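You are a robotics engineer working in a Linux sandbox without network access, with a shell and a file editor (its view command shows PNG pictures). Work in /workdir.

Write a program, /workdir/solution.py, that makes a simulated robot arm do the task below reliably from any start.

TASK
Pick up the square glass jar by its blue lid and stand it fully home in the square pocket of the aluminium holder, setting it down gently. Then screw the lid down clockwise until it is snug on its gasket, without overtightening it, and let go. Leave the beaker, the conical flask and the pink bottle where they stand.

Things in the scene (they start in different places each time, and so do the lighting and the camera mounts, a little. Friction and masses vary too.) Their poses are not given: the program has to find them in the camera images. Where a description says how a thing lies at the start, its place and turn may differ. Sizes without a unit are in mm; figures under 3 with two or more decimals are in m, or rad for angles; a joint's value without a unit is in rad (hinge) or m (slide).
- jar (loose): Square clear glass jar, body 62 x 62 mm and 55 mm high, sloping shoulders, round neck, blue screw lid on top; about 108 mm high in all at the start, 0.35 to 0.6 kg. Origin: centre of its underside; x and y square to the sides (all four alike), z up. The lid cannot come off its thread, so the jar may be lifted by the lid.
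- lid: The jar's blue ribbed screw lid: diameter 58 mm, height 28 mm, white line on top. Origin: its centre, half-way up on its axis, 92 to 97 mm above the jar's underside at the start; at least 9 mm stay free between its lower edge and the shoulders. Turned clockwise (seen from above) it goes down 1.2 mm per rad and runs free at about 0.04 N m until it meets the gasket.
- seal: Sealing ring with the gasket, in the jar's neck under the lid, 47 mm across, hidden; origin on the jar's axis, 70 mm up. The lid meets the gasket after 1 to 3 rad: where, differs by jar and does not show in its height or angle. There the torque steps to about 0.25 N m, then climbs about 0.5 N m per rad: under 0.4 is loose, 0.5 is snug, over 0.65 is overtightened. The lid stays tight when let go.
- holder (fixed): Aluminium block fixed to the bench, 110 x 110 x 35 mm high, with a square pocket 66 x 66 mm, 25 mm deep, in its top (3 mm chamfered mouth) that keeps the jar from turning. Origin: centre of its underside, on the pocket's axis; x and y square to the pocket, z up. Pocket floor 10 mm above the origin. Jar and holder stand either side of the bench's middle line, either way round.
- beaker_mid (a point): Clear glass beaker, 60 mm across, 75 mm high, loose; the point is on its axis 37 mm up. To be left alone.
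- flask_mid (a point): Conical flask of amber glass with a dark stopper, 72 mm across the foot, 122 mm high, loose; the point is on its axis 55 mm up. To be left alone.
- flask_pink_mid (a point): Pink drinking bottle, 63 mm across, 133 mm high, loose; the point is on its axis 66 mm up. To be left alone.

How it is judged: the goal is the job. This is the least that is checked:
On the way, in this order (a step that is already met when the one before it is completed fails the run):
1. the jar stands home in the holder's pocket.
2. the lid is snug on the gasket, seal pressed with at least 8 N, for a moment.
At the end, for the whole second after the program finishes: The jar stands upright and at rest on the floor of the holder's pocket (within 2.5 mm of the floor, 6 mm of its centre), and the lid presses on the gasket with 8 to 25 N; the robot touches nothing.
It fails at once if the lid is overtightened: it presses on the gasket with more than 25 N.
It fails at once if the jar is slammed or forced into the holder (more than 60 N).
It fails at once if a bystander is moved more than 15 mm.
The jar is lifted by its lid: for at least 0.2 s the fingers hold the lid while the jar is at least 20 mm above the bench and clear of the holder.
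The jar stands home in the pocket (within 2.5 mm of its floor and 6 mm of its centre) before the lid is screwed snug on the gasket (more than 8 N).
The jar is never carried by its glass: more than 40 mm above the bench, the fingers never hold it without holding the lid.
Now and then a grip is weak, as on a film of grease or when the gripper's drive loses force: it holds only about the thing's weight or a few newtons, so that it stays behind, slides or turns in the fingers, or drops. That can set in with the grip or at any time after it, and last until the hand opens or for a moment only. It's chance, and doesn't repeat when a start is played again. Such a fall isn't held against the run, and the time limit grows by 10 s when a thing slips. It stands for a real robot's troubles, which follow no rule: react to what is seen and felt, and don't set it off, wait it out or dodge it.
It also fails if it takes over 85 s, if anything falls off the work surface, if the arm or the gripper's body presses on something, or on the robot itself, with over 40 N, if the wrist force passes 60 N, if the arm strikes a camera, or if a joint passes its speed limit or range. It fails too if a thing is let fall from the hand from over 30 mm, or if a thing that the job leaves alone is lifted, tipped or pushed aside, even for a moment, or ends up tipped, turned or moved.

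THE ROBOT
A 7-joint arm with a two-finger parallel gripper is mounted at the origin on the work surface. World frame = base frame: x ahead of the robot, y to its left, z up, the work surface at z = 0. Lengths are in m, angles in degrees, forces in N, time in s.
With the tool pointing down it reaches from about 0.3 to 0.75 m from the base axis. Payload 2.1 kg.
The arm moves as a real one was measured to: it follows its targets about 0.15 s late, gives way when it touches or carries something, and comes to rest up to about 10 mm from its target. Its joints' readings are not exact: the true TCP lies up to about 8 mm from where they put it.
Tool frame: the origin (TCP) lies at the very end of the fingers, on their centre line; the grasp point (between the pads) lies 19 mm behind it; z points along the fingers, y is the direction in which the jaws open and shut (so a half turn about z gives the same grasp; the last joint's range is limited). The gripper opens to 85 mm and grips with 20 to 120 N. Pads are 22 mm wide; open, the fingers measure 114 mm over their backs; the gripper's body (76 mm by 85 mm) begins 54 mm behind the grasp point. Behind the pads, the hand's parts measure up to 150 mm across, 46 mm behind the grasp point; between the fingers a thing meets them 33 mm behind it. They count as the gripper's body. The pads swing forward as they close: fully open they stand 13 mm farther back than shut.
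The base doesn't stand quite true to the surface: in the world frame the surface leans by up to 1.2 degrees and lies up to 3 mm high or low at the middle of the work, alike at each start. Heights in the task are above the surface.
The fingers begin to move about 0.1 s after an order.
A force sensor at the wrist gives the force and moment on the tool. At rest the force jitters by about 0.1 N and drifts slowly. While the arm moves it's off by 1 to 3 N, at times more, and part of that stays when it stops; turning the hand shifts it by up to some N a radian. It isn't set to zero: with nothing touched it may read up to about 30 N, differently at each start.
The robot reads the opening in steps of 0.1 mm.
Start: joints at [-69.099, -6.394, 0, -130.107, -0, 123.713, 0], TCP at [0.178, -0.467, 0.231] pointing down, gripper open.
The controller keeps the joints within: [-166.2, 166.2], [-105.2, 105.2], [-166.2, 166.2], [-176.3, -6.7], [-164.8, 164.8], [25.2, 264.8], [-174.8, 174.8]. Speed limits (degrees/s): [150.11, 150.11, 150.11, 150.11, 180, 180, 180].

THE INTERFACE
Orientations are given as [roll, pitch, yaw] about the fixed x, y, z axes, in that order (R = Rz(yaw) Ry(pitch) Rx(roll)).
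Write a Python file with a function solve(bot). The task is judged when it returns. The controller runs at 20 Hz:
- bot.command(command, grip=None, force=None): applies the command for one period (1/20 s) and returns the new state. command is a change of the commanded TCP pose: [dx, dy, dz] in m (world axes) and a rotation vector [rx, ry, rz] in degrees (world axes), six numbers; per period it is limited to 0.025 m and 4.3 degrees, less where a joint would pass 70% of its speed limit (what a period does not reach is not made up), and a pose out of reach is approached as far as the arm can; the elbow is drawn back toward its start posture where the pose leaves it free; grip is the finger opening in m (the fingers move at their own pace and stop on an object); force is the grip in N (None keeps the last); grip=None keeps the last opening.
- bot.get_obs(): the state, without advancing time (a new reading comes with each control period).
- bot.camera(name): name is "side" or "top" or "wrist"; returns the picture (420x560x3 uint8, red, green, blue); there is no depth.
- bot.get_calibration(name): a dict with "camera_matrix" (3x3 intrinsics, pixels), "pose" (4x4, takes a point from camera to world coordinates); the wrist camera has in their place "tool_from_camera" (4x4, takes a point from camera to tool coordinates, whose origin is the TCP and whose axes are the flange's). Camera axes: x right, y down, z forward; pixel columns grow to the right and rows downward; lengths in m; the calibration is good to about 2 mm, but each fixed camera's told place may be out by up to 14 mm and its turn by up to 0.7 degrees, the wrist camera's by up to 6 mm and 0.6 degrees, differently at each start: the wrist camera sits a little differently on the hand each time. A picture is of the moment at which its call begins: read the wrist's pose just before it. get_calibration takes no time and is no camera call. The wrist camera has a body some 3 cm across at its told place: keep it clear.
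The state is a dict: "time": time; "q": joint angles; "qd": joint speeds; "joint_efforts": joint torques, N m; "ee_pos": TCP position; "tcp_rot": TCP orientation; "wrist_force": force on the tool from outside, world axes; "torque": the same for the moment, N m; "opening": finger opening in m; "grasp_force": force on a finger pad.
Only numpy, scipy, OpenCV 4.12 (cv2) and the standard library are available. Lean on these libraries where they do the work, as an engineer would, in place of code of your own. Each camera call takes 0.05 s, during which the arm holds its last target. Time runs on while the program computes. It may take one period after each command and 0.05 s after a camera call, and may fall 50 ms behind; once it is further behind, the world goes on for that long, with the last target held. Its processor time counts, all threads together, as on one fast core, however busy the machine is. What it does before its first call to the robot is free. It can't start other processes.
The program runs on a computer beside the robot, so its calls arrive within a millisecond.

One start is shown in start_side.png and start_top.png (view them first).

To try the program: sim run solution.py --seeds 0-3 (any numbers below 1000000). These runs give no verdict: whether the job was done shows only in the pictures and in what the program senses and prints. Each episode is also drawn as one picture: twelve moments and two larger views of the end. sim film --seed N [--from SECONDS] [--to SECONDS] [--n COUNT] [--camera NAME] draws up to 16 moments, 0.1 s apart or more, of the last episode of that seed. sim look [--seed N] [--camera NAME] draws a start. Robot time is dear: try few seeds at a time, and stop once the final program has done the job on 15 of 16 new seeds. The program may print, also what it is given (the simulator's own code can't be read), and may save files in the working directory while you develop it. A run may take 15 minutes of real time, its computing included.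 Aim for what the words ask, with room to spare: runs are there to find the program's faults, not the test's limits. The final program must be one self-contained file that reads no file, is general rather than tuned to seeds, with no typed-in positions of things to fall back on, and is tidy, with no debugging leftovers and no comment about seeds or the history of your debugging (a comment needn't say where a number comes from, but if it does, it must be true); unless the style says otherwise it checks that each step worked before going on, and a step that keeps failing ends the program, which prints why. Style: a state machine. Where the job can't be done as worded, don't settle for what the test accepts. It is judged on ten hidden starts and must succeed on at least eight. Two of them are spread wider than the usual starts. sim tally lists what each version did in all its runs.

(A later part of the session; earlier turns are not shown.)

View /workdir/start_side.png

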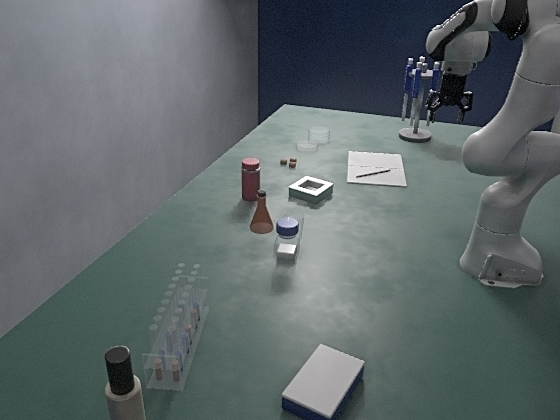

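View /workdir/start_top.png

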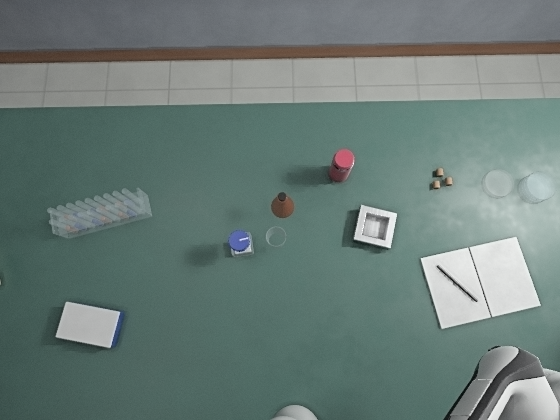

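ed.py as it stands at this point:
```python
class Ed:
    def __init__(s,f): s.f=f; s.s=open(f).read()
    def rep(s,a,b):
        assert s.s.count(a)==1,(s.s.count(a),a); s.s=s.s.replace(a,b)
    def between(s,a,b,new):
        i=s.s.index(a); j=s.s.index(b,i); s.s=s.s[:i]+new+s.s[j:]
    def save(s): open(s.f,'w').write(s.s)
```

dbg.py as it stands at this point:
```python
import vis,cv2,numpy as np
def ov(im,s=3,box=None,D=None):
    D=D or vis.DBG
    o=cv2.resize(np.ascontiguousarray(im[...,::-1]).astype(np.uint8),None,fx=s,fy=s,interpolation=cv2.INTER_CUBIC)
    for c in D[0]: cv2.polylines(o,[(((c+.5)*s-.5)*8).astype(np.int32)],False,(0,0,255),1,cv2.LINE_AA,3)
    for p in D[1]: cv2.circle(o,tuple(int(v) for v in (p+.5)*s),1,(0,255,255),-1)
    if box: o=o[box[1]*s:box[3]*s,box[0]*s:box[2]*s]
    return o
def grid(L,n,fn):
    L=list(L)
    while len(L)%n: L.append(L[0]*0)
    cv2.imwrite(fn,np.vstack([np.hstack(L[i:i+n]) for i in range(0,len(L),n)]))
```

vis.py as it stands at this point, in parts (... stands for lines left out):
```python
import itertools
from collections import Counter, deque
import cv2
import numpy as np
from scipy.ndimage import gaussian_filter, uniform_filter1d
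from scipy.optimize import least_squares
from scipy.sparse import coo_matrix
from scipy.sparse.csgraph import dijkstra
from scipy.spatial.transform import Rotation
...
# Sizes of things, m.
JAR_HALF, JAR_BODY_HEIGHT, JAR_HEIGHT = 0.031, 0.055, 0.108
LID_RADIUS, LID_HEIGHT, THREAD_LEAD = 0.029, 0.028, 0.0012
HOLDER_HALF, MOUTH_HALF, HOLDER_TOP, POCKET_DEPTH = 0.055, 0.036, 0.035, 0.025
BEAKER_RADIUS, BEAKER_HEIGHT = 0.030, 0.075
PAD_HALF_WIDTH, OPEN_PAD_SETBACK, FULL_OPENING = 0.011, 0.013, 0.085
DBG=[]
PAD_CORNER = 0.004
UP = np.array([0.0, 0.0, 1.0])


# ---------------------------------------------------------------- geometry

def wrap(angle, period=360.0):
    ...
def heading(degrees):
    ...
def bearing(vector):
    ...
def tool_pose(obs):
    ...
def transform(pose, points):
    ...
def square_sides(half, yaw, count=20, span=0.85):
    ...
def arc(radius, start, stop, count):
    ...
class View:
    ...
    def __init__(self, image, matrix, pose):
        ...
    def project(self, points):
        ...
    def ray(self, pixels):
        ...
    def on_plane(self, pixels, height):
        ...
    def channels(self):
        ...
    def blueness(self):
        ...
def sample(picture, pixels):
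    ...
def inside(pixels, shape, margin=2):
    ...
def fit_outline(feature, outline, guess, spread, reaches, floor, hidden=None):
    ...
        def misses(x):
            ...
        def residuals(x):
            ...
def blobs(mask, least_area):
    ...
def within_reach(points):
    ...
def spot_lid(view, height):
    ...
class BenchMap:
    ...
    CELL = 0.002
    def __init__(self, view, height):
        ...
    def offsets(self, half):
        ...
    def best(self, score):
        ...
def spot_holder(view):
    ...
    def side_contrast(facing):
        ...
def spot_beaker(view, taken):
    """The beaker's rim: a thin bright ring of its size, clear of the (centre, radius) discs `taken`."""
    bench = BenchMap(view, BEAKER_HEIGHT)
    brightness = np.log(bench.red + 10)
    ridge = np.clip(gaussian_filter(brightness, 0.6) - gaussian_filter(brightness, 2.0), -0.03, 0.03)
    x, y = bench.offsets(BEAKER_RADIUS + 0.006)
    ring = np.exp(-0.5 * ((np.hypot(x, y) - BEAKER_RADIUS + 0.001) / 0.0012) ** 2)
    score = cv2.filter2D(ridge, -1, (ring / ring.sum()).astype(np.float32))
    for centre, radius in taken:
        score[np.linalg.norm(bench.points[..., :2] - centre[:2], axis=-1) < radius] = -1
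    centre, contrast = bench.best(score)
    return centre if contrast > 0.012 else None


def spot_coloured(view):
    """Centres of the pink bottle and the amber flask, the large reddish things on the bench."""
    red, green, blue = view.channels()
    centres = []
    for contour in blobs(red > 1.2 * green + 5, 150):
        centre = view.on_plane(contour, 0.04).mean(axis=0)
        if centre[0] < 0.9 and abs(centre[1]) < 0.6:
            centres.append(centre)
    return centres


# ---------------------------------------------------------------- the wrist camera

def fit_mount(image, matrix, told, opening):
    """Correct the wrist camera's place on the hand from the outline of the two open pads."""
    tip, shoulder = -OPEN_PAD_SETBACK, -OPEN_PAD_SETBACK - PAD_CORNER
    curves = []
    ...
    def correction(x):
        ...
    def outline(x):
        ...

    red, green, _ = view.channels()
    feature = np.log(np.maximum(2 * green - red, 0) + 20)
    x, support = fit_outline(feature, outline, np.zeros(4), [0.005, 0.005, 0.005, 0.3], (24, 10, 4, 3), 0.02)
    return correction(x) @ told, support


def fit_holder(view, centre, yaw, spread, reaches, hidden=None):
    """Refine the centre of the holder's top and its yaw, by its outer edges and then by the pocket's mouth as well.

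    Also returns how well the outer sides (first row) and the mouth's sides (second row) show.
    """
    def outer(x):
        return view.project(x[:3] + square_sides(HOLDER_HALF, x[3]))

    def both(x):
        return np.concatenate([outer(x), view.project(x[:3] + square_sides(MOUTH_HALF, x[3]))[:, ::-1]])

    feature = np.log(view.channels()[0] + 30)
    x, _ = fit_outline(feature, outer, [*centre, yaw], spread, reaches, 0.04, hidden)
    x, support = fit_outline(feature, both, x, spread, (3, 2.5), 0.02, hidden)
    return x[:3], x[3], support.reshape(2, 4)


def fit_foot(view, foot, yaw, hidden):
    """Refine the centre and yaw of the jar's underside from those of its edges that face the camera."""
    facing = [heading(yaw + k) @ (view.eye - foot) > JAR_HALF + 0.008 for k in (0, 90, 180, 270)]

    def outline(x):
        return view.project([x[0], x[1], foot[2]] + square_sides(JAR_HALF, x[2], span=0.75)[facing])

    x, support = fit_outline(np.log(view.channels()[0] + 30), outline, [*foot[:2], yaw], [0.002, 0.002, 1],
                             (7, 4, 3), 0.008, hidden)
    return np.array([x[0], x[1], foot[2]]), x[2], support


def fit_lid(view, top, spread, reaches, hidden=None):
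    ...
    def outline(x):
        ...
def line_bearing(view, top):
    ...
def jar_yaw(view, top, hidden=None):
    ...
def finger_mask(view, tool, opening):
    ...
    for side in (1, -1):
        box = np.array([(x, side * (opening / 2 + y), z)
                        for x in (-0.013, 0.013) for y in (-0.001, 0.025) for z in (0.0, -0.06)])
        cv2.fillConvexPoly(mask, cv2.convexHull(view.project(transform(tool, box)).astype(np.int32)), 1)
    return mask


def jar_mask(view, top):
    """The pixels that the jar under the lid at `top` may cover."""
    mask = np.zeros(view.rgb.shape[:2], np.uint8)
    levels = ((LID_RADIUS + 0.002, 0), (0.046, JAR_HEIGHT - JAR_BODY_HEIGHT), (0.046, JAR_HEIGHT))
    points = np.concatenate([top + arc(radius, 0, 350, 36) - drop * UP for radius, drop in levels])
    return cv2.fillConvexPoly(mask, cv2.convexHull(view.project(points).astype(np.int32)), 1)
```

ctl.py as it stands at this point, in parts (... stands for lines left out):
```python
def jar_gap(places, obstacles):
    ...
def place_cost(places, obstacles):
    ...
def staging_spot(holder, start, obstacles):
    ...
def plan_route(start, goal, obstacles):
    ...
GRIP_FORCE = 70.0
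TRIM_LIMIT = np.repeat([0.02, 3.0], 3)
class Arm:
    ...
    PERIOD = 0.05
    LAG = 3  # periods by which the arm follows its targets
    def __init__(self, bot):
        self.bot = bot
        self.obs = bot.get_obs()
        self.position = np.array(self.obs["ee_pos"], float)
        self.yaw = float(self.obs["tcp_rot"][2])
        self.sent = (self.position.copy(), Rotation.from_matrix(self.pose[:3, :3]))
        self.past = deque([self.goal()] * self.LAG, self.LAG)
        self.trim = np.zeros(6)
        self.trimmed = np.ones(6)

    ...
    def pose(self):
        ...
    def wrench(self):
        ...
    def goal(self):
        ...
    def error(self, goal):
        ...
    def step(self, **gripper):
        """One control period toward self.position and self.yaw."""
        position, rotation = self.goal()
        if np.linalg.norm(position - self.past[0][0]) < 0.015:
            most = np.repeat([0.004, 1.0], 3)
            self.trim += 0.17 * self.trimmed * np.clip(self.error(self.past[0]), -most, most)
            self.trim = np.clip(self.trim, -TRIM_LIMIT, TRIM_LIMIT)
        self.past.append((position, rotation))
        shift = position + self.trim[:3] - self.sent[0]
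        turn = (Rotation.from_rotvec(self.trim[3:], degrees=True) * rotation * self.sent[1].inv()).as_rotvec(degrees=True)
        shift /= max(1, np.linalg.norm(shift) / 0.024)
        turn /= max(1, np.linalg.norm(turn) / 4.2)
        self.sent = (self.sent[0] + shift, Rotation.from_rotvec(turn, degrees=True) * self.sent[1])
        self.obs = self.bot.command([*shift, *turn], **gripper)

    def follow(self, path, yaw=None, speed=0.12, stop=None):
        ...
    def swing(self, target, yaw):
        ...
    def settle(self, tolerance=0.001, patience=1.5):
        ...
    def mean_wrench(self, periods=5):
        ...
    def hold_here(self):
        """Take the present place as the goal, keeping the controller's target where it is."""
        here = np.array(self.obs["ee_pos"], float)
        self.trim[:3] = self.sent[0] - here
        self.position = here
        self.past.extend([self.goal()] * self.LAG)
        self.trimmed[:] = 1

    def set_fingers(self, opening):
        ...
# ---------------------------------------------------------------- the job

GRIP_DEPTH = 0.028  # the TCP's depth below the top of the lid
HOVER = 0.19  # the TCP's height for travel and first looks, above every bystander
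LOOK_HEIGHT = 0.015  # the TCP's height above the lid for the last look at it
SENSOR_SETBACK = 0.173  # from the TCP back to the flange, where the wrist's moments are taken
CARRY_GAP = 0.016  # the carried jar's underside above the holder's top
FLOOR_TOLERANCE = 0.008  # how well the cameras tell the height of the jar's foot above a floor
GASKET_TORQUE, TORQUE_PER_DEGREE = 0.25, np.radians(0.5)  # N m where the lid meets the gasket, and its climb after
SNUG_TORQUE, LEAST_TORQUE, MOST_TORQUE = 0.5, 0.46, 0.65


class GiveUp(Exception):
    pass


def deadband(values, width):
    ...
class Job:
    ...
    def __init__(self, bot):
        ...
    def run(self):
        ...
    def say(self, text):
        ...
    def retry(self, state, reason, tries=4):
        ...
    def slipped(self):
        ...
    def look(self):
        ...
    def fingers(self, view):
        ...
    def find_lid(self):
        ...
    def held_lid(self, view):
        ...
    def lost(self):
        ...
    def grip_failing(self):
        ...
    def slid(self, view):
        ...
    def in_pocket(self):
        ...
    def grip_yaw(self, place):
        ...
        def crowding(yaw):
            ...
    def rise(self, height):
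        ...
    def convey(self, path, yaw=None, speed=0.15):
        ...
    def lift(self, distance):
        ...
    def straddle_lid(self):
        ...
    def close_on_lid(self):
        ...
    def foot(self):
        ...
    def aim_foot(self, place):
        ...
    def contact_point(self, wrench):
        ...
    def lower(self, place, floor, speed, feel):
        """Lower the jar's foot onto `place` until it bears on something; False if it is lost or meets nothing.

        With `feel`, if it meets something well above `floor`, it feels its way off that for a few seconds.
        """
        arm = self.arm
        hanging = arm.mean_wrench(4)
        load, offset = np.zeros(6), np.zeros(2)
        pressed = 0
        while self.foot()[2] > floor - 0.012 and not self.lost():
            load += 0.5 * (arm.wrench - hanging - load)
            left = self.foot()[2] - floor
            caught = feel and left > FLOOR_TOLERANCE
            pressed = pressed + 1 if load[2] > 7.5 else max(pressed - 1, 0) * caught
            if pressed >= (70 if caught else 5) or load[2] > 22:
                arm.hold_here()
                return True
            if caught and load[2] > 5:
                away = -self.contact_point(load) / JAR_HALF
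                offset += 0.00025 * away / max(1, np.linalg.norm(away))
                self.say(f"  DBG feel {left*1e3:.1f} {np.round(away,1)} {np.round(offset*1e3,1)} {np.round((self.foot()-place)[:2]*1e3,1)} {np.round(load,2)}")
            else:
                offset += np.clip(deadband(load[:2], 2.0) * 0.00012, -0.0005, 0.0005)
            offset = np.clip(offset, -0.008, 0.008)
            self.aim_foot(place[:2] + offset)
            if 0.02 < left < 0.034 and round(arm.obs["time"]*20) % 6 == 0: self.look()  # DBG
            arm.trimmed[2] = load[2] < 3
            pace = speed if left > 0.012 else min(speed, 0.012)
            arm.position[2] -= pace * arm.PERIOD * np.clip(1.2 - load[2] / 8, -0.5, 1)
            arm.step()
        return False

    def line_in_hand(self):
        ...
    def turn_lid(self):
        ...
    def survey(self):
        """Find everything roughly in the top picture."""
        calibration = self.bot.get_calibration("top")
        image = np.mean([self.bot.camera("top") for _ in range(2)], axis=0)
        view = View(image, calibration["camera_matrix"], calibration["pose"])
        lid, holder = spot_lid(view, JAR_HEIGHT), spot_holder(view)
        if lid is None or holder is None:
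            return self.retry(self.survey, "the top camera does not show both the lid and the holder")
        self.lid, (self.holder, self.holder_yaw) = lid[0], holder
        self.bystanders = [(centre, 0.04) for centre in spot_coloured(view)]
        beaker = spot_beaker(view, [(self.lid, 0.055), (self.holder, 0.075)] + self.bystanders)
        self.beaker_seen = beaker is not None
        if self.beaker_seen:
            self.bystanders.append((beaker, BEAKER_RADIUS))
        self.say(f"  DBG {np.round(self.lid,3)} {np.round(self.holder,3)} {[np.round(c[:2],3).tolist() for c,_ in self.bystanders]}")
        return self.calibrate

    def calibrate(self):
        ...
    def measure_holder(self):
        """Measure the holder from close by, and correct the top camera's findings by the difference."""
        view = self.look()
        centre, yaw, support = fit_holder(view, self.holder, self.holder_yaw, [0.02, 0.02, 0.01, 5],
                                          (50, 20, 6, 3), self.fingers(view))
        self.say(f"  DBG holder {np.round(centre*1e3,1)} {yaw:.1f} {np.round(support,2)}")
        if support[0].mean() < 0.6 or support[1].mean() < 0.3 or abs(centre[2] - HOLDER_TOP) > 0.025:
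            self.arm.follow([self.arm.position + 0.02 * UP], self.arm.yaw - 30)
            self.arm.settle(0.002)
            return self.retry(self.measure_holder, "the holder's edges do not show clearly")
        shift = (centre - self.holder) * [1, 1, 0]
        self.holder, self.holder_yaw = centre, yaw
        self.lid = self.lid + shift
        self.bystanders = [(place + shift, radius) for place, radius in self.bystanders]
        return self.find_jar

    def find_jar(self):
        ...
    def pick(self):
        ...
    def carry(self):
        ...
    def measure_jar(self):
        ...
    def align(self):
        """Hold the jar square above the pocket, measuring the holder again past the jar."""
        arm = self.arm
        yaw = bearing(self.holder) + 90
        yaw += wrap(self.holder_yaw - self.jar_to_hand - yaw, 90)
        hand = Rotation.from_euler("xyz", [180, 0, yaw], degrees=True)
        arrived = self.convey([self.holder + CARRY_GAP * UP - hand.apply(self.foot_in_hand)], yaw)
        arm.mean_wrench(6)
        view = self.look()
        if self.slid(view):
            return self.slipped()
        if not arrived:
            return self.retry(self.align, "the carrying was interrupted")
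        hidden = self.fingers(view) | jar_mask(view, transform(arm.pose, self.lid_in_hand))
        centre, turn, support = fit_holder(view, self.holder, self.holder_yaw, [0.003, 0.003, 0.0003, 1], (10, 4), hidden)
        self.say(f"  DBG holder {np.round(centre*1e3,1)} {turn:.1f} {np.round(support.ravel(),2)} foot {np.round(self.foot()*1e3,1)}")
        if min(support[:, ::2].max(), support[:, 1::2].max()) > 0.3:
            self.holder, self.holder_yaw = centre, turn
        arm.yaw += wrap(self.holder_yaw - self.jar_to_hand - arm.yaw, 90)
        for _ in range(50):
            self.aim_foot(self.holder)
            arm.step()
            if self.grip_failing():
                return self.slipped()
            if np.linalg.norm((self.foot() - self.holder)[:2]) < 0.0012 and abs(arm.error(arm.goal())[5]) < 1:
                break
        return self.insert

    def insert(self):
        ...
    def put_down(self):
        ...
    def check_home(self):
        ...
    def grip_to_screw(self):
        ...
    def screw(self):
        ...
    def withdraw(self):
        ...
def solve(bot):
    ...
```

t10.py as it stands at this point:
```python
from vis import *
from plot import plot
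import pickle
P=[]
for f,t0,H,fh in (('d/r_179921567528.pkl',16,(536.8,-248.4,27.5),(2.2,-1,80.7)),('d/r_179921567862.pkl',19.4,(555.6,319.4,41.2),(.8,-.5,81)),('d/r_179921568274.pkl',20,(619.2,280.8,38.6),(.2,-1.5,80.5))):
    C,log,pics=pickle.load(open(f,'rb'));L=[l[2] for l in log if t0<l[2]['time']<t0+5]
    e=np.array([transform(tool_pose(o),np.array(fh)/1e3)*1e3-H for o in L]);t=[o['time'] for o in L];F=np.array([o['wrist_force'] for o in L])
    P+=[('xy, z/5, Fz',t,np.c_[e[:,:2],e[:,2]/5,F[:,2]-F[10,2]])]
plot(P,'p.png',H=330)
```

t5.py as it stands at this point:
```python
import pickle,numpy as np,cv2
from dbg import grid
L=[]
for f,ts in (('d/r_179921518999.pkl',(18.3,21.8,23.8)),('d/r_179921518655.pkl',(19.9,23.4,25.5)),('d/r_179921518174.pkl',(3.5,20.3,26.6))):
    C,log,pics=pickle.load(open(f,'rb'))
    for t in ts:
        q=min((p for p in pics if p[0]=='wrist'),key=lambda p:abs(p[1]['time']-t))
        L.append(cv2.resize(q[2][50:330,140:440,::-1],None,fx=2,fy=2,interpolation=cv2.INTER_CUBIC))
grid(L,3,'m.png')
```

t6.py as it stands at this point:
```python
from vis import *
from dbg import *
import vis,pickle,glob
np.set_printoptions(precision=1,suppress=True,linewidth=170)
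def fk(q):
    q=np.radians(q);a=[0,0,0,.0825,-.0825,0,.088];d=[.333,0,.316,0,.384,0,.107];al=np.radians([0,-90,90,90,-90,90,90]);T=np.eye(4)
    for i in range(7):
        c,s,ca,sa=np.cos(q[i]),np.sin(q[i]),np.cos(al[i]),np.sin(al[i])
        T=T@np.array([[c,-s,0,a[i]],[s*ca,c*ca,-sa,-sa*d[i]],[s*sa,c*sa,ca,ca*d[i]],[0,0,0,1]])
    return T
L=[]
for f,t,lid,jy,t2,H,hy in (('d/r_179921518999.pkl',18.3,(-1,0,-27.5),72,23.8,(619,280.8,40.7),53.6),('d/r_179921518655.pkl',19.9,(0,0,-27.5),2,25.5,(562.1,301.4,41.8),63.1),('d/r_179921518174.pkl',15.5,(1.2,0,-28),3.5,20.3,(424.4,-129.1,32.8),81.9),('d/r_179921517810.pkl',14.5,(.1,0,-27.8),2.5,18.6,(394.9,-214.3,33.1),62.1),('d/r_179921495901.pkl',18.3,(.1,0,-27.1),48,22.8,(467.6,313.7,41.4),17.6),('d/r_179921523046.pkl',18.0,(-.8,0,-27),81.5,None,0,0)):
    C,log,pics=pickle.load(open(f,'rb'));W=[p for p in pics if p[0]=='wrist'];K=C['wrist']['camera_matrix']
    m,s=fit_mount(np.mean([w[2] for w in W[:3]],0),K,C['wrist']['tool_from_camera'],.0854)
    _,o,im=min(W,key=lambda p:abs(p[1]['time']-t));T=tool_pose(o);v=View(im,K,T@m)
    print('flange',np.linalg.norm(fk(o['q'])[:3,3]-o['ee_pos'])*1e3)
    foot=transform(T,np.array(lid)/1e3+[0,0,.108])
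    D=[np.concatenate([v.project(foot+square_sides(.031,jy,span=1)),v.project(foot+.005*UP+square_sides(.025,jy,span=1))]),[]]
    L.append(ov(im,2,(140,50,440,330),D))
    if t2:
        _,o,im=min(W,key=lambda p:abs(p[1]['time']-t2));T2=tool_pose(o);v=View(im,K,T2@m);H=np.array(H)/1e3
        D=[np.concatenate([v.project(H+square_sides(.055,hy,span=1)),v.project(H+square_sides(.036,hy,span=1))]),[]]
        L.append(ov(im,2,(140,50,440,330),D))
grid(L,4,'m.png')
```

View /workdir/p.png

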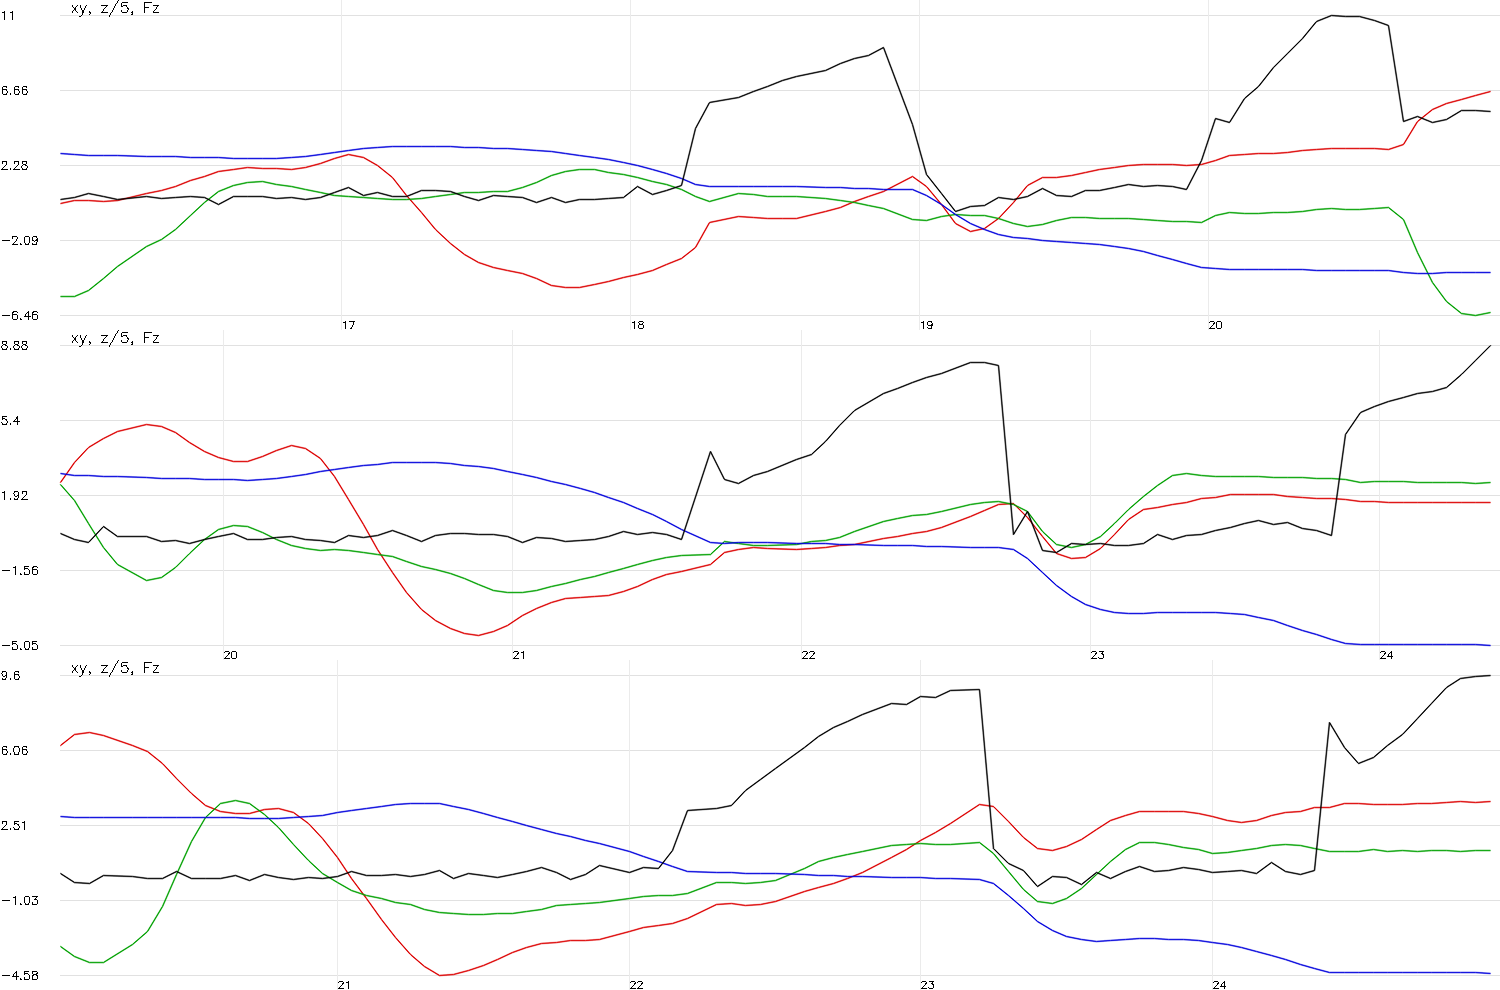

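```bash
cd /workdir; python3 - <<'E'
from ed import Ed
v=Ed('vis.py')
v.between("    def outer(x):","def fit_foot",'''    def outer(x):
        return view.project(x[:3] + square_sides(x[4], x[3]))

    def both(x):
        return np.concatenate([outer(x), view.project(x[:3] + square_sides(MOUTH_HALF, x[3]))[:, ::-1]])

    # The outer edges are bevelled, so the bright top looks a little smaller in some lights than in others.
    feature = np.log(view.channels()[0] + 30)
    x, _ = fit_outline(feature, outer, [*centre, yaw, HOLDER_HALF - 0.0005], [*spread, 1e-5], reaches, 0.04, hidden)
    x, support = fit_outline(feature, both, x, [*spread, 0.0005], (3, 2.5), 0.02, hidden)
    return x[:3], x[3], support.reshape(2, 4)


''')
v.between("def spot_coloured","# -------",'''def spot_coloured(view):
    """Small discs that cover the outlines of the large reddish things: the pink bottle and the amber flask."""
    red, green, _ = view.channels()
    discs = []
    for contour in blobs(red > 1.05 * green + 3, 120):
        outline = view.on_plane(contour[::6], 0.04)
        if outline[:, 0].max() < 1.0 and np.abs(outline[:, 1]).max() < 0.6:
            discs += [(point, 0.003) for point in outline]
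    return discs


''')
v.rep("< radius] = -1","< radius + 0.025] = -1")
v.rep("    for centre, radius in taken:\n        score[np.linalg.norm(bench.points[..., :2] - centre[:2], axis=-1) < radius + 0.025] = -1\n","""    barred = np.zeros(score.shape, np.uint8)
    for centre, radius in taken:
        row, column = np.round((centre - bench.points[0, 0])[:2] / bench.CELL).astype(int)
        cv2.circle(barred, (column, row), round((radius + 0.025) / bench.CELL), 1, cv2.FILLED)
    score[barred > 0] = -1
""")
v.between("def jar_mask","XXXX" if 0 else "    return cv2.fillConvexPoly(mask",'''def jar_mask(view, top, yaw):
    """The pixels that the jar under the lid at `top` may cover."""
    mask = np.zeros(view.rgb.shape[:2], np.uint8)
    corners = square_sides(JAR_HALF + 0.002, yaw, count=2, span=1)[:, 0] - JAR_HEIGHT * UP
    points = top + np.concatenate([arc(LID_RADIUS + 0.002, 0, 350, 36), corners, corners + JAR_BODY_HEIGHT * UP])
''')
v.save()
c=Ed('ctl.py')
c.rep("[(self.lid, 0.055), (self.holder, 0.075)]","[(self.lid, JAR_HALF), (self.holder, HOLDER_HALF)]")
c.rep("self.bystanders = [(centre, 0.04) for centre in spot_coloured(view)]","self.bystanders = spot_coloured(view)")
c.rep("{[np.round(c[:2],3).tolist() for c,_ in self.bystanders]}","{len(self.bystanders)} {beaker}")
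c.rep("jar_mask(view, transform(arm.pose, self.lid_in_hand))","jar_mask(view, transform(arm.pose, self.lid_in_hand), self.holder_yaw)")
c.between("        if np.linalg.norm(position - self.past[0][0])","        self.past.append((",'''        most = np.repeat([0.004, 1.0], 3)
        error = np.clip(self.error(self.past[0]), -most, most)
        if np.linalg.norm(position - self.past[0][0]) < 0.015:
            self.trim += self.trimmed * (0.17 * error + 0.6 * (error - self.last_error))
            self.trim = np.clip(self.trim, -TRIM_LIMIT, TRIM_LIMIT)
        self.last_error = error
''')
c.rep("        self.trimmed = np.ones(6)\n","        self.trimmed = np.ones(6)  # 0 for the axes whose trim is frozen during contact\n        self.last_error = np.zeros(6)\n")
c.rep("        self.trimmed[:] = 1\n","        self.trimmed[:] = 1\n        self.last_error[:3] = 0\n")
c.between("        for _ in range(50):\n            self.aim_foot","        return self.insert","")
c.rep('''            if 0.02 < left < 0.034 and round(arm.obs["time"]*20) % 6 == 0: self.look()  # DBG
''','')
c.rep('''min(speed, 0.012)
''','''min(speed, 0.012)
            if feel and left > POCKET_DEPTH and load[2] < 2:
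                # Above the mouth, go down only as fast as the foot comes over it.
                astray = np.linalg.norm(self.foot()[:2] - place[:2] - offset)
                pace *= np.clip((0.002 + 0.2 * (left - POCKET_DEPTH - 0.006) - astray) / 0.0015, 0.1, 1) if left > POCKET_DEPTH + 0.006 else np.clip((0.002 - astray) / 0.001, 0.1, 1)
''')
c.between("                pace *= np.clip((0.002 + 0.2","            arm.position[2] -= pace",'''                allowed = 0.002 + 0.3 * max(left - POCKET_DEPTH - 0.008, 0)
                pace *= np.clip((allowed - astray) / 0.0015, 0.1, 1)
''')
c.rep("FLOOR_TOLERANCE = 0.008","FLOOR_TOLERANCE = 0.010")
c.rep("SNUG_TORQUE, LEAST_TORQUE, MOST_TORQUE = 0.5,","SNUG_TORQUE, LEAST_TORQUE, MOST_TORQUE = 0.49,")
c.save()
E
cat > t11.py <<'E'
from vis import *
from dbg import *
import vis,pickle,glob,time
np.set_printoptions(precision=1,suppress=True,linewidth=190)
L=[]
for f,z in (('d/r_179921567528.pkl',33.1),('d/r_179921567862.pkl',41),('d/r_179921568274.pkl',41.1),('d/r_179921550052.pkl',39.5),('d/r_179921518174.pkl',36.5),('d/r_179921517810.pkl',33.7),('d/r_179921495901.pkl',41.9)):
    C,log,pics=pickle.load(open(f,'rb'));W=[p for p in pics if p[0]=='wrist'];K=C['wrist']['camera_matrix']
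    top=View(pics[0][2],C['top']['camera_matrix'],C['top']['pose']);H,hy=spot_holder(top);col=spot_coloured(top);lid=spot_lid(top,.108)[0];b=spot_beaker(top,[(lid,.031),(H,.055)]+col)
    a=np.ascontiguousarray(pics[0][2][...,::-1])
    for p,r in col+[(b,.03)]: cv2.circle(a,tuple(top.project(p).astype(int)),int(r*350),(0,255,255))
    L.append(a[100:300,140:420])
    m,s=fit_mount(np.mean([w[2] for w in W[:3]],0),K,C['wrist']['tool_from_camera'],.0854)
    _,o,im=W[3];v=View(im,K,tool_pose(o)@m);c,y,s=fit_holder(v,H,hy,[.02,.02,.01,5],(50,20,6,3));print(z,c*1e3,y,s.ravel())
grid([cv2.resize(a,None,fx=1.5,fy=1.5) for a in L],4,'m.png')
E
python3 t11.py
```

View /workdir/m.png

```text
33.1 [ 535.2 -250.3   28.6] 52.76493365373298 [0.  1.  1.  1.  1.  1.  0.4 0.8]
41 [556.5 318.2  41.2] 75.58478350419857 [0.8 1.  1.  1.  1.  0.2 1.  1. ]
41.1 [620.2 279.7  34.3] 53.645314801993294 [1.  1.  1.  1.  1.  1.  0.9 0.9]
39.5 [563.3 300.4  37.3] 63.346428081464076 [0.  0.9 1.  1.  1.  0.7 1.  0. ]
36.5 [ 423.4 -130.8   33.9] 81.99654609477157 [0.  1.  1.  1.  0.6 0.8 1.  1. ]
33.7 [ 394.  -215.7   33.2] 62.06235262629801 [0.  1.  1.  1.  1.  0.3 1.  0.8]
41.9 [468.  313.6  40.6] 17.51487873945228 [1.  0.4 1.  1.  1.  0.3 1.  0.9]
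```

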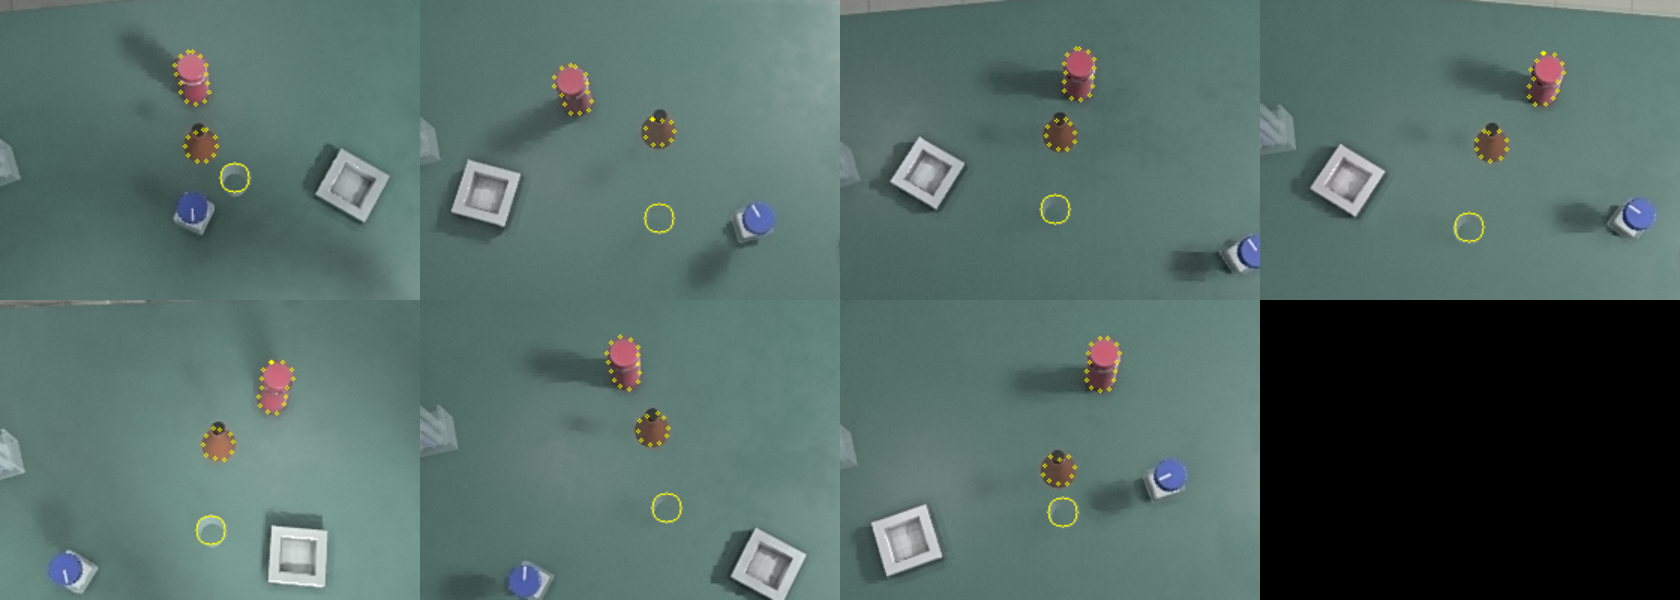

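```bash
cd /workdir; cat > t12.py <<'E'
from vis import *
import vis,pickle
np.set_printoptions(precision=1,suppress=True,linewidth=190)
D=[]
for f,z in (('d/r_179921567528.pkl',33.1),('d/r_179921567862.pkl',41),('d/r_179921568274.pkl',41.1),('d/r_179921550052.pkl',39.5),('d/r_179921518174.pkl',36.5),('d/r_179921517810.pkl',33.7),('d/r_179921495901.pkl',41.9)):
    C,log,pics=pickle.load(open(f,'rb'));W=[p for p in pics if p[0]=='wrist'];K=C['wrist']['camera_matrix']
    top=View(pics[0][2],C['top']['camera_matrix'],C['top']['pose']);H,hy=spot_holder(top)
    m,s=fit_mount(np.mean([w[2] for w in W[:3]],0),K,C['wrist']['tool_from_camera'],.0854)
    _,o,im=W[3];D.append((View(im,K,tool_pose(o)@m),H,hy,z))
def fit(v,H,hy,feat,fl,ho,hm):
    outer=lambda x:v.project(x[:3]+square_sides(ho,x[3]))
    both=lambda x:np.concatenate([outer(x),v.project(x[:3]+square_sides(hm,x[3]))[:,::-1]])
    x,s=fit_outline(feat,outer,[*H,hy],[.02,.02,.01,5],(50,20,6,3),fl*2)
    if hm: x,s=fit_outline(feat,both,x,[.02,.02,.01,5],(3,2.5),fl)
    return x,s.mean()
for nm,F,fl in (('logR',lambda v:np.log(v.rgb[...,0]+30),.02),('linR',lambda v:v.rgb[...,0]/200,.02),('R/G',lambda v:np.clip((v.rgb[...,0]+10)/(v.rgb[...,1]+10),0,1.05),.005)):
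  for ho,hm in ((.055,0),(.055,.036),(.0547,.0357)):
    R=[fit(v,H,hy,np.ascontiguousarray(F(v)),fl,ho,hm) for v,H,hy,z in D]
    e=np.array([r[0][2]*1e3-d[3] for r,d in zip(R,D)]);print(nm,ho,hm,e,e.mean().round(1),e.std().round(1),np.array([r[1] for r in R]))
E
python3 t12.py
```

```text
logR 0.055 0 [-5.5  1.5 -0.5  1.9 -3.6 -0.4  1. ] -0.8 2.5 [0.8 1.  1.  0.9 0.8 0.8 1. ]
logR 0.055 0.036 [-5.6  0.1 -2.4 -2.1 -2.8 -0.8 -0.4] -2.0 1.8 [0.8 0.9 1.  0.7 0.8 0.8 0.8]
logR 0.0547 0.0357 [-3.5  1.6 -0.7 -0.3 -0.9  1.   0.9] -0.3 1.6 [0.8 0.9 1.  0.7 0.8 0.8 0.8]
linR 0.055 0 [-5.9  1.1 -0.9  1.8 -4.  -0.9  1. ] -1.1 2.6 [0.8 1.  0.9 0.8 0.8 0.8 0.8]
linR 0.055 0.036 [-5.9 -0.4 -3.4 -2.3 -2.9 -1.2 -2.6] -2.7 1.6 [0.8 0.8 1.  0.7 0.8 0.8 0.8]
linR 0.0547 0.0357 [-3.8  1.3 -1.7 -0.5 -0.9  0.7 -0.8] -0.8 1.5 [0.8 0.9 1.  0.7 0.8 0.8 0.8]
R/G 0.055 0 [3.  2.7 0.8 4.  2.6 4.4 2. ] 2.8 1.1 [1. 1. 1. 1. 1. 1. 1.]
R/G 0.055 0.036 [2.7 2.7 0.8 4.2 2.4 4.4 2.3] 2.8 1.1 [0.6 0.5 0.5 0.5 0.6 0.5 0.6]
R/G 0.0547 0.0357 [4.3 4.3 2.4 5.8 4.  6.  3.9] 4.4 1.1 [0.6 0.5 0.5 0.5 0.6 0.5 0.6]
```

```bash
cd /workdir; python3 - <<'E'
from ed import Ed
v=Ed('vis.py')
v.between("def fit_holder","def fit_foot",'''def fit_holder(view, centre, yaw, spread, reaches, hidden):
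    """Refine the centre of the holder's top and its yaw from the outer edges, grey against the green bench."""
    def outline(x):
        return view.project(x[:3] + square_sides(HOLDER_HALF + COLOUR_BLEED, x[3]))

    red, green, _ = view.channels()
    greyness = np.minimum((red + 10) / (green + 10), 1.05)
    x, support = fit_outline(greyness, outline, [*centre, yaw], spread, reaches, 0.01, hidden)
    return x[:3], x[3], support


def shows_pocket(view, centre, yaw):
    """Whether the mouth of a pocket shows in the block whose top is at `centre`."""
    def outline(x):
        return view.project(centre + square_sides(x[0], yaw))[:, ::-1]

    brightness = np.log(view.channels()[0] + 30)
    return fit_outline(brightness, outline, [MOUTH_HALF], [0.001], (5, 4), 0.02)[1].mean() > 0.3


''')
v.rep("PAD_CORNER = 0.004","PAD_CORNER = 0.004  # by how much the pads' rounded tips fall back at their sides\nCOLOUR_BLEED = 0.0005  # by how much the holder's grey spreads beyond its edges in a wrist picture")
v.between("def jar_mask","    return cv2.fillConvexPoly(mask",'''def jar_mask(view, top):
    """The pixels that the jar under the lid at `top` may cover."""
    mask = np.zeros(view.rgb.shape[:2], np.uint8)
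    levels = ((LID_RADIUS + 0.002, 0), (0.046, JAR_HEIGHT - JAR_BODY_HEIGHT), (0.046, JAR_HEIGHT))
    points = np.concatenate([top + arc(radius, 0, 350, 36) - drop * UP for radius, drop in levels])
''')
v.save()
c=Ed('ctl.py')
c.rep("self.lid_in_hand), self.holder_yaw)","self.lid_in_hand))")
c.rep("support[0].mean() < 0.6 or support[1].mean() < 0.3 or abs","support.mean() < 0.6 or not shows_pocket(view, centre, yaw) or abs")
c.rep("min(support[:, ::2].max(), support[:, 1::2].max())","min(support[::2].max(), support[1::2].max())")
c.rep("[0.003, 0.003, 0.0003, 1], (10, 4), hidden)","[0.003, 0.003, 0.0003, 1], (10, 4, 3), hidden)")
c.save()
E
cat vis.py ctl.py wrap.py > dev.py; sim run dev.py --seeds 7-12 > o.txt; cat > f.sh <<'E'
grep -v "DBG held\|DBG line\|DBG gap\| s  [a-z_]*$\|drawn" o.txt | awk '/feel/{if(n++%6)next}1'
E
sh f.sh
```

```text
seed 7: ran (42.26 s, 0.36 s of it while the program computed)
  peaks (forces smoothed over 0.04 s; joint_speed as a share of its limit): {'wrist_N': 12.15, 'joint_speed': 0.27}
  printed:
      0.0 s    DBG [0.518 0.256 0.108] [ 0.466 -0.282  0.035] 25 [ 0.504 -0.034  0.075]
      3.3 s    DBG mount [-0.1 -1.   1.6] [1.   1.   1.   0.67 1.   1.  ]
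      3.4 s    DBG holder [ 468.2 -284.3   33.8] 25.2 [1. 1. 1. 1.]
      5.6 s    DBG lid [523.9 257.2 113.3] 1 [1.   0.78]
      6.8 s    DBG lid [522.9 258.4 112. ] 1 [1.   0.67]
      9.8 s    DBG grip 0.0563 75.7 [  0.7  -0.  -28.2] [-0.98 -0.9   2.45 -0.21  0.28  0.01]
     14.9 s    DBG jar yaw 8.0 5.0
     14.9 s    DBG foot [ 1.8 -1.   0. ] 8.0 [1.]
     16.7 s    DBG holder [ 469.8 -285.1   33.7] 25.3 [0.25 0.   1.   0.95] foot [ 471.4 -284.1   48. ]
     19.5 s    DBG feel 24.5 [0.3 0.8] [0.1 0.2] [ 0.9 -0.1] [-0.32  0.96  5.67  0.12  0.14 -0.02]
     19.8 s    DBG feel 24.1 [0.3 0.8] [0.5 1.3] [1.  0.6] [-0.67  1.21  8.4   0.12  0.24 -0.  ]
     20.1 s    DBG feel 24.0 [0.2 0.7] [0.7 2.4] [0.9 0.9] [-1.51  0.97  9.99  0.04  0.43 -0.01]
     20.4 s    DBG feel 23.7 [0.1 0.9] [1.  3.7] [1.  1.6] [-1.93  0.29 10.15 -0.2   0.53 -0.04]
     20.7 s    DBG feel 23.4 [-0.   1.2] [1.  5.2] [1.5 3.2] [-1.68 -0.9   9.43 -0.55  0.42 -0.04]
     21.0 s    DBG feel 23.2 [-0.1  1.1] [0.8 6.7] [1.4 3.8] [-2.91 -1.21 11.79 -0.67  0.72 -0.04]
     21.3 s    DBG feel 22.8 [-0.2  1.5] [0.6 8.2] [1.1 5.2] [-2.68 -2.88 10.32 -1.17  0.62  0.  ]
     21.6 s    DBG feel 22.7 [-0.2  1.8] [0.4 8.2] [0.5 7.3] [-2.73 -3.21  9.54 -1.33  0.63  0.01]
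     21.9 s    DBG feel 22.6 [-0.1  1.8] [0.3 8.2] [0.3 7.7] [-2.56 -2.94  9.41 -1.24  0.62  0.01]
     22.2 s    DBG feel 22.6 [-0.2  1.8] [0.2 8.2] [0.2 7.7] [-2.62 -2.96  9.59 -1.25  0.62  0.02]
     22.5 s    DBG feel 22.6 [-0.1  1.7] [0.1 8.2] [0.3 7.8] [-2.49 -3.14  9.54 -1.29  0.6   0.02]
     22.8 s    DBG feel 22.6 [-0.1  1.8] [0.  8.2] [0.1 8. ] [-2.37 -2.98  9.51 -1.27  0.59  0.02]
     25.5 s    DBG landed True [  0.3   5.8 -25.1] [-2.06  1.47  4.53  0.26  0.69 -0.04]
     27.3 s    DBG lid [ 470.9 -281.1  116.7] 1 [0.97 0.67]
     31.0 s    DBG grip 0.0563 75.1 [  1.3  -0.  -27.6] [ 0.15 -0.54 -1.37 -0.11  0.07  0.02]
     36.6 s    DBG step at 157.5
     38.2 s    DBG stop at 181.9
     39.3 s    the lid held 0.52 N m
     40.9 s    DBG lid [ 467.5 -288.   111.4] 1 [1.   0.72]
    Done: the jar is home and its lid is snug.
    /workdir/d/r_179921591056.pkl
seed 8: ran (39.02 s, 0.37 s of it while the program computed)
  peaks (forces smoothed over 0.04 s; joint_speed as a share of its limit): {'wrist_N': 8.85, 'joint_speed': 0.22}
  printed:
      0.0 s    DBG [ 0.521 -0.174  0.108] [0.49  0.1   0.035] 26 [ 0.46  -0.028  0.075]
      4.2 s    DBG mount [-1.7 -0.5  1.4] [1.   1.   1.   0.92 1.   1.  ]
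      4.2 s    DBG holder [493.4 106.7  37.7] 79.2 [1. 1. 1. 1.]
      6.0 s    DBG lid [ 522.1 -168.2  110.6] 1 [1.   0.78]
      7.2 s    DBG lid [ 522.7 -166.5  108.4] 1 [1.   0.69]
     11.0 s    DBG grip 0.0563 74.7 [  0.1  -0.  -28.2] [ 0.74 -0.16  0.51 -0.04 -0.1   0.01]
     15.6 s    DBG jar yaw 81.0 6.3
     15.6 s    DBG foot [1.1 0.4 0. ] 81.0 [1.]
     17.4 s    DBG holder [493.5 108.4  37.6] 79.4 [0.  0.3 1.  1. ] foot [495.9 108.   51.8]
     22.0 s    DBG landed True [  0.8   0.2 -24.1] [-0.91  1.39  4.26  0.32  0.16  0.  ]
     23.8 s    DBG lid [493.9 107.  121.7] 1 [1.   0.69]
     27.5 s    DBG grip 0.0563 75.2 [ -0.2  -0.  -28.3] [ 0.42 -0.05 -1.92  0.   -0.03  0.02]
     33.0 s    DBG step at 161.1
     34.9 s    DBG stop at 186.9
     36.0 s    the lid held 0.48 N m
     37.7 s    DBG lid [495.5 105.6 116.8] 1 [0.89 0.81]
    Done: the jar is home and its lid is snug.
    /workdir/d/r_179921591576.pkl
seed 9: ran (10.57 s, 0.38 s of it while the program computed)
  peaks (forces smoothed over 0.04 s; joint_speed as a share of its limit): {'wrist_N': 1.01, 'joint_speed': 0.42}
  printed:
      0.0 s    DBG [0.656 0.166 0.108] [ 0.152 -0.65   0.035] 26 [ 0.476 -0.03   0.075]
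      2.9 s    DBG mount [-0.1  3.2  1.3] [1.   1.   1.   0.92 1.   1.  ]
      3.0 s    DBG holder [ 152. -650.   35.] 45.0 [0. 0. 0. 0.]
      4.9 s    the holder's edges do not show clearly
      4.9 s    DBG holder [ 152. -650.   35.] 45.0 [0. 0. 0. 0.]
      6.6 s    the holder's edges do not show clearly
      6.6 s    DBG holder [ 152. -650.   35.] 45.0 [0. 0. 0. 0.]
      8.3 s    the holder's edges do not show clearly
      8.3 s    DBG holder [ 152. -650.   35.] 45.0 [0. 0. 0. 0.]
    Stopped: the holder's edges do not show clearly (4 times)
    /workdir/d/r_179921587963.pkl
seed 10: ran (42.43 s, 0.33 s of it while the program computed)
  peaks (forces smoothed over 0.04 s; joint_speed as a share of its limit): {'wrist_N': 12.88, 'joint_speed': 0.4}
  printed:
      0.0 s    DBG [ 0.525 -0.202  0.108] [0.454 0.256 0.035] 25 [ 0.498 -0.018  0.075]
      5.3 s    DBG mount [-3.8 -3.2 -2.6] [1. 1. 1. 1. 1. 1.]
      5.4 s    DBG holder [459.3 255.   40.6] 26.5 [1. 1. 1. 1.]
      7.1 s    the holder's edges do not show clearly
      7.1 s    DBG holder [460.  254.2  41.1] 26.6 [1. 1. 1. 1.]
      9.5 s    DBG lid [ 530.3 -207.5  109.5] 1 [1.   0.78]
     11.1 s    DBG lid [ 530.6 -204.7  106.6] 1 [1.   0.53]
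     14.9 s    DBG grip 0.0564 75.5 [ -1.   -0.  -28.6] [ 1.15 -0.15  1.   -0.01 -0.24 -0.02]
     19.7 s    DBG jar yaw 58.0 5.4
     19.7 s    DBG foot [ 0.2 -0.4  0. ] 58.1 [1. 1.]
     21.5 s    DBG holder [459.1 255.6  41.1] 26.7 [0.1 0.2 1.  1. ] foot [463.3 251.4  56.5]
     27.0 s    DBG landed True [  1.    0.3 -26.7] [-0.03 -0.57  3.21 -0.01  0.02 -0.03]
     29.6 s    DBG lid [459.8 254.4 123.2] 1 [1.   0.58]
     33.3 s    DBG grip 0.0563 75.0 [ -0.2  -0.  -28.2] [-0.28  0.19 -1.23  0.08  0.04  0.  ]
     36.4 s    DBG step at 77.2
     38.3 s    DBG stop at 105.1
     39.4 s    the lid held 0.50 N m
     41.1 s    DBG lid [460.1 254.6 120.4] 1 [1.   0.75]
    Done: the jar is home and its lid is snug.
    /workdir/d/r_179921590872.pkl
seed 11: ran (40.43 s, 0.33 s of it while the program computed)
  peaks (forces smoothed over 0.04 s; joint_speed as a share of its limit): {'wrist_N': 12.25, 'joint_speed': 0.25}
  printed:
      0.0 s    DBG [ 0.543 -0.301  0.108] [0.398 0.16  0.035] 25 [ 0.478 -0.034  0.075]
      4.5 s    DBG mount [-4.7  3.1 -1.6] [1. 1. 1. 1. 1. 1.]
      4.5 s    DBG holder [418.9 159.8  39.4] 59.9 [1. 1. 1. 1.]
      6.8 s    DBG lid [ 557.2 -303.8  109. ] 1 [1.   0.72]
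      8.0 s    DBG lid [ 558.4 -302.6  106.6] 1 [1.   0.58]
     11.8 s    DBG grip 0.0563 74.9 [  0.5  -0.  -27.9] [ 0.72 -0.22  0.26 -0.04 -0.07  0.  ]
     16.5 s    DBG jar yaw 60.5 5.5
     16.5 s    DBG foot [ 0.5 -0.9  0. ] 60.4 [1. 1.]
     18.3 s    DBG holder [418.9 160.7  39.3] 60.1 [0.1  0.25 0.95 1.  ] foot [422.4 161.   53.7]
     23.0 s    DBG landed True [  0.8  -0.2 -25.1] [ 0.03 -1.29  3.73 -0.3  -0.04 -0.02]
     25.3 s    DBG lid [420.3 158.8 122.9] 1 [1.   0.64]
     29.0 s    DBG grip 0.0563 75.1 [ -0.2  -0.  -27.8] [ 0.98  0.18 -1.23  0.08 -0.22 -0.  ]
     34.3 s    DBG step at 152.1
     36.2 s    DBG stop at 180.1
     37.3 s    the lid held 0.47 N m
     39.1 s    DBG lid [423.  158.4 118. ] 1 [1.   0.72]
    Done: the jar is home and its lid is snug.
    /workdir/d/r_179921592688.pkl
seed 12: ran (39.63 s, 0.33 s of it while the program computed)
  peaks (forces smoothed over 0.04 s; joint_speed as a share of its limit): {'wrist_N': 9.65, 'joint_speed': 0.25}
  printed:
      0.0 s    DBG [0.428 0.256 0.108] [ 0.546 -0.218  0.035] 27 [ 0.496 -0.034  0.075]
      3.4 s    DBG mount [1.9 0.5 3.8] [1.   1.   1.   0.83 1.   1.  ]
      3.5 s    DBG holder [ 551.9 -234.3   34.6] 58.3 [1. 1. 1. 1.]
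      5.8 s    DBG lid [431.4 247.7 112.9] 1 [1.   0.72]
      7.5 s    DBG lid [430.  248.9 112.3] 1 [1.   0.61]
     11.3 s    DBG grip 0.0563 75.1 [  0.3  -0.  -27.8] [ 0.29  0.27 -0.78  0.1  -0.13  0.  ]
     16.2 s    DBG jar yaw 73.0 6.4
     16.2 s    DBG foot [ 1.8 -0.1  0. ] 72.9 [1.]
     18.0 s    DBG holder [ 552.6 -232.4   34.5] 58.2 [0.  0.5 1.  0.4] foot [ 554.5 -234.3   49.4]
     21.5 s    DBG feel 22.7 [1.  0.5] [0.8 0.6] [ 1.4 -0. ] [-0.26  0.9   9.23  0.11  0.32 -0.  ]
     21.8 s    DBG feel 22.6 [0.9 0.4] [2.1 1.1] [1.5 0.4] [-0.25  0.2   8.79 -0.05  0.29  0.02]
     22.1 s    DBG feel 22.4 [1.1 0.8] [3.4 1.9] [1.8 1.2] [ 0.24 -0.55  8.58 -0.33  0.2   0.03]
     22.4 s    DBG feel 21.9 [1. 1.] [4.5 2.9] [2.8 2.2] [-1.19 -0.41  9.32 -0.37  0.58  0.  ]
     22.7 s    DBG feel 21.5 [1.3 1. ] [5.7 3.8] [4.7 2.9] [-2.22 -0.26  9.66 -0.35  0.94 -0.02]
     25.0 s    DBG landed True [  4.4   3.6 -26.9] [-3.4  -1.82  6.6  -0.43  1.16  0.05]
     26.8 s    DBG lid [ 555.1 -231.4  116.8] 1 [0.97 0.56]
     29.0 s    DBG grip 0.0563 75.3 [ -0.2  -0.  -28.2] [-1.54  0.62  3.79  0.17  0.59 -0.  ]
     31.9 s    DBG step at 66.5
     33.2 s    DBG stop at 86.3
     34.3 s    the lid held 0.42 N m
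     34.3 s    the lid is not snug yet
     34.8 s    DBG grip 0.0564 75.2 [ -4.1   0.  -33.6] [-0.92 -1.15  1.67 -0.29  0.3   0.04]
     35.2 s    DBG step at 0.8
     35.5 s    DBG stop at 4.1
     36.6 s    the lid held 0.49 N m
     38.3 s    DBG lid [ 552.2 -233.3  116. ] 1 [1.   0.64]
    Done: the jar is home and its lid is snug.
    /workdir/d/r_179921594589.pkl
6 run
```

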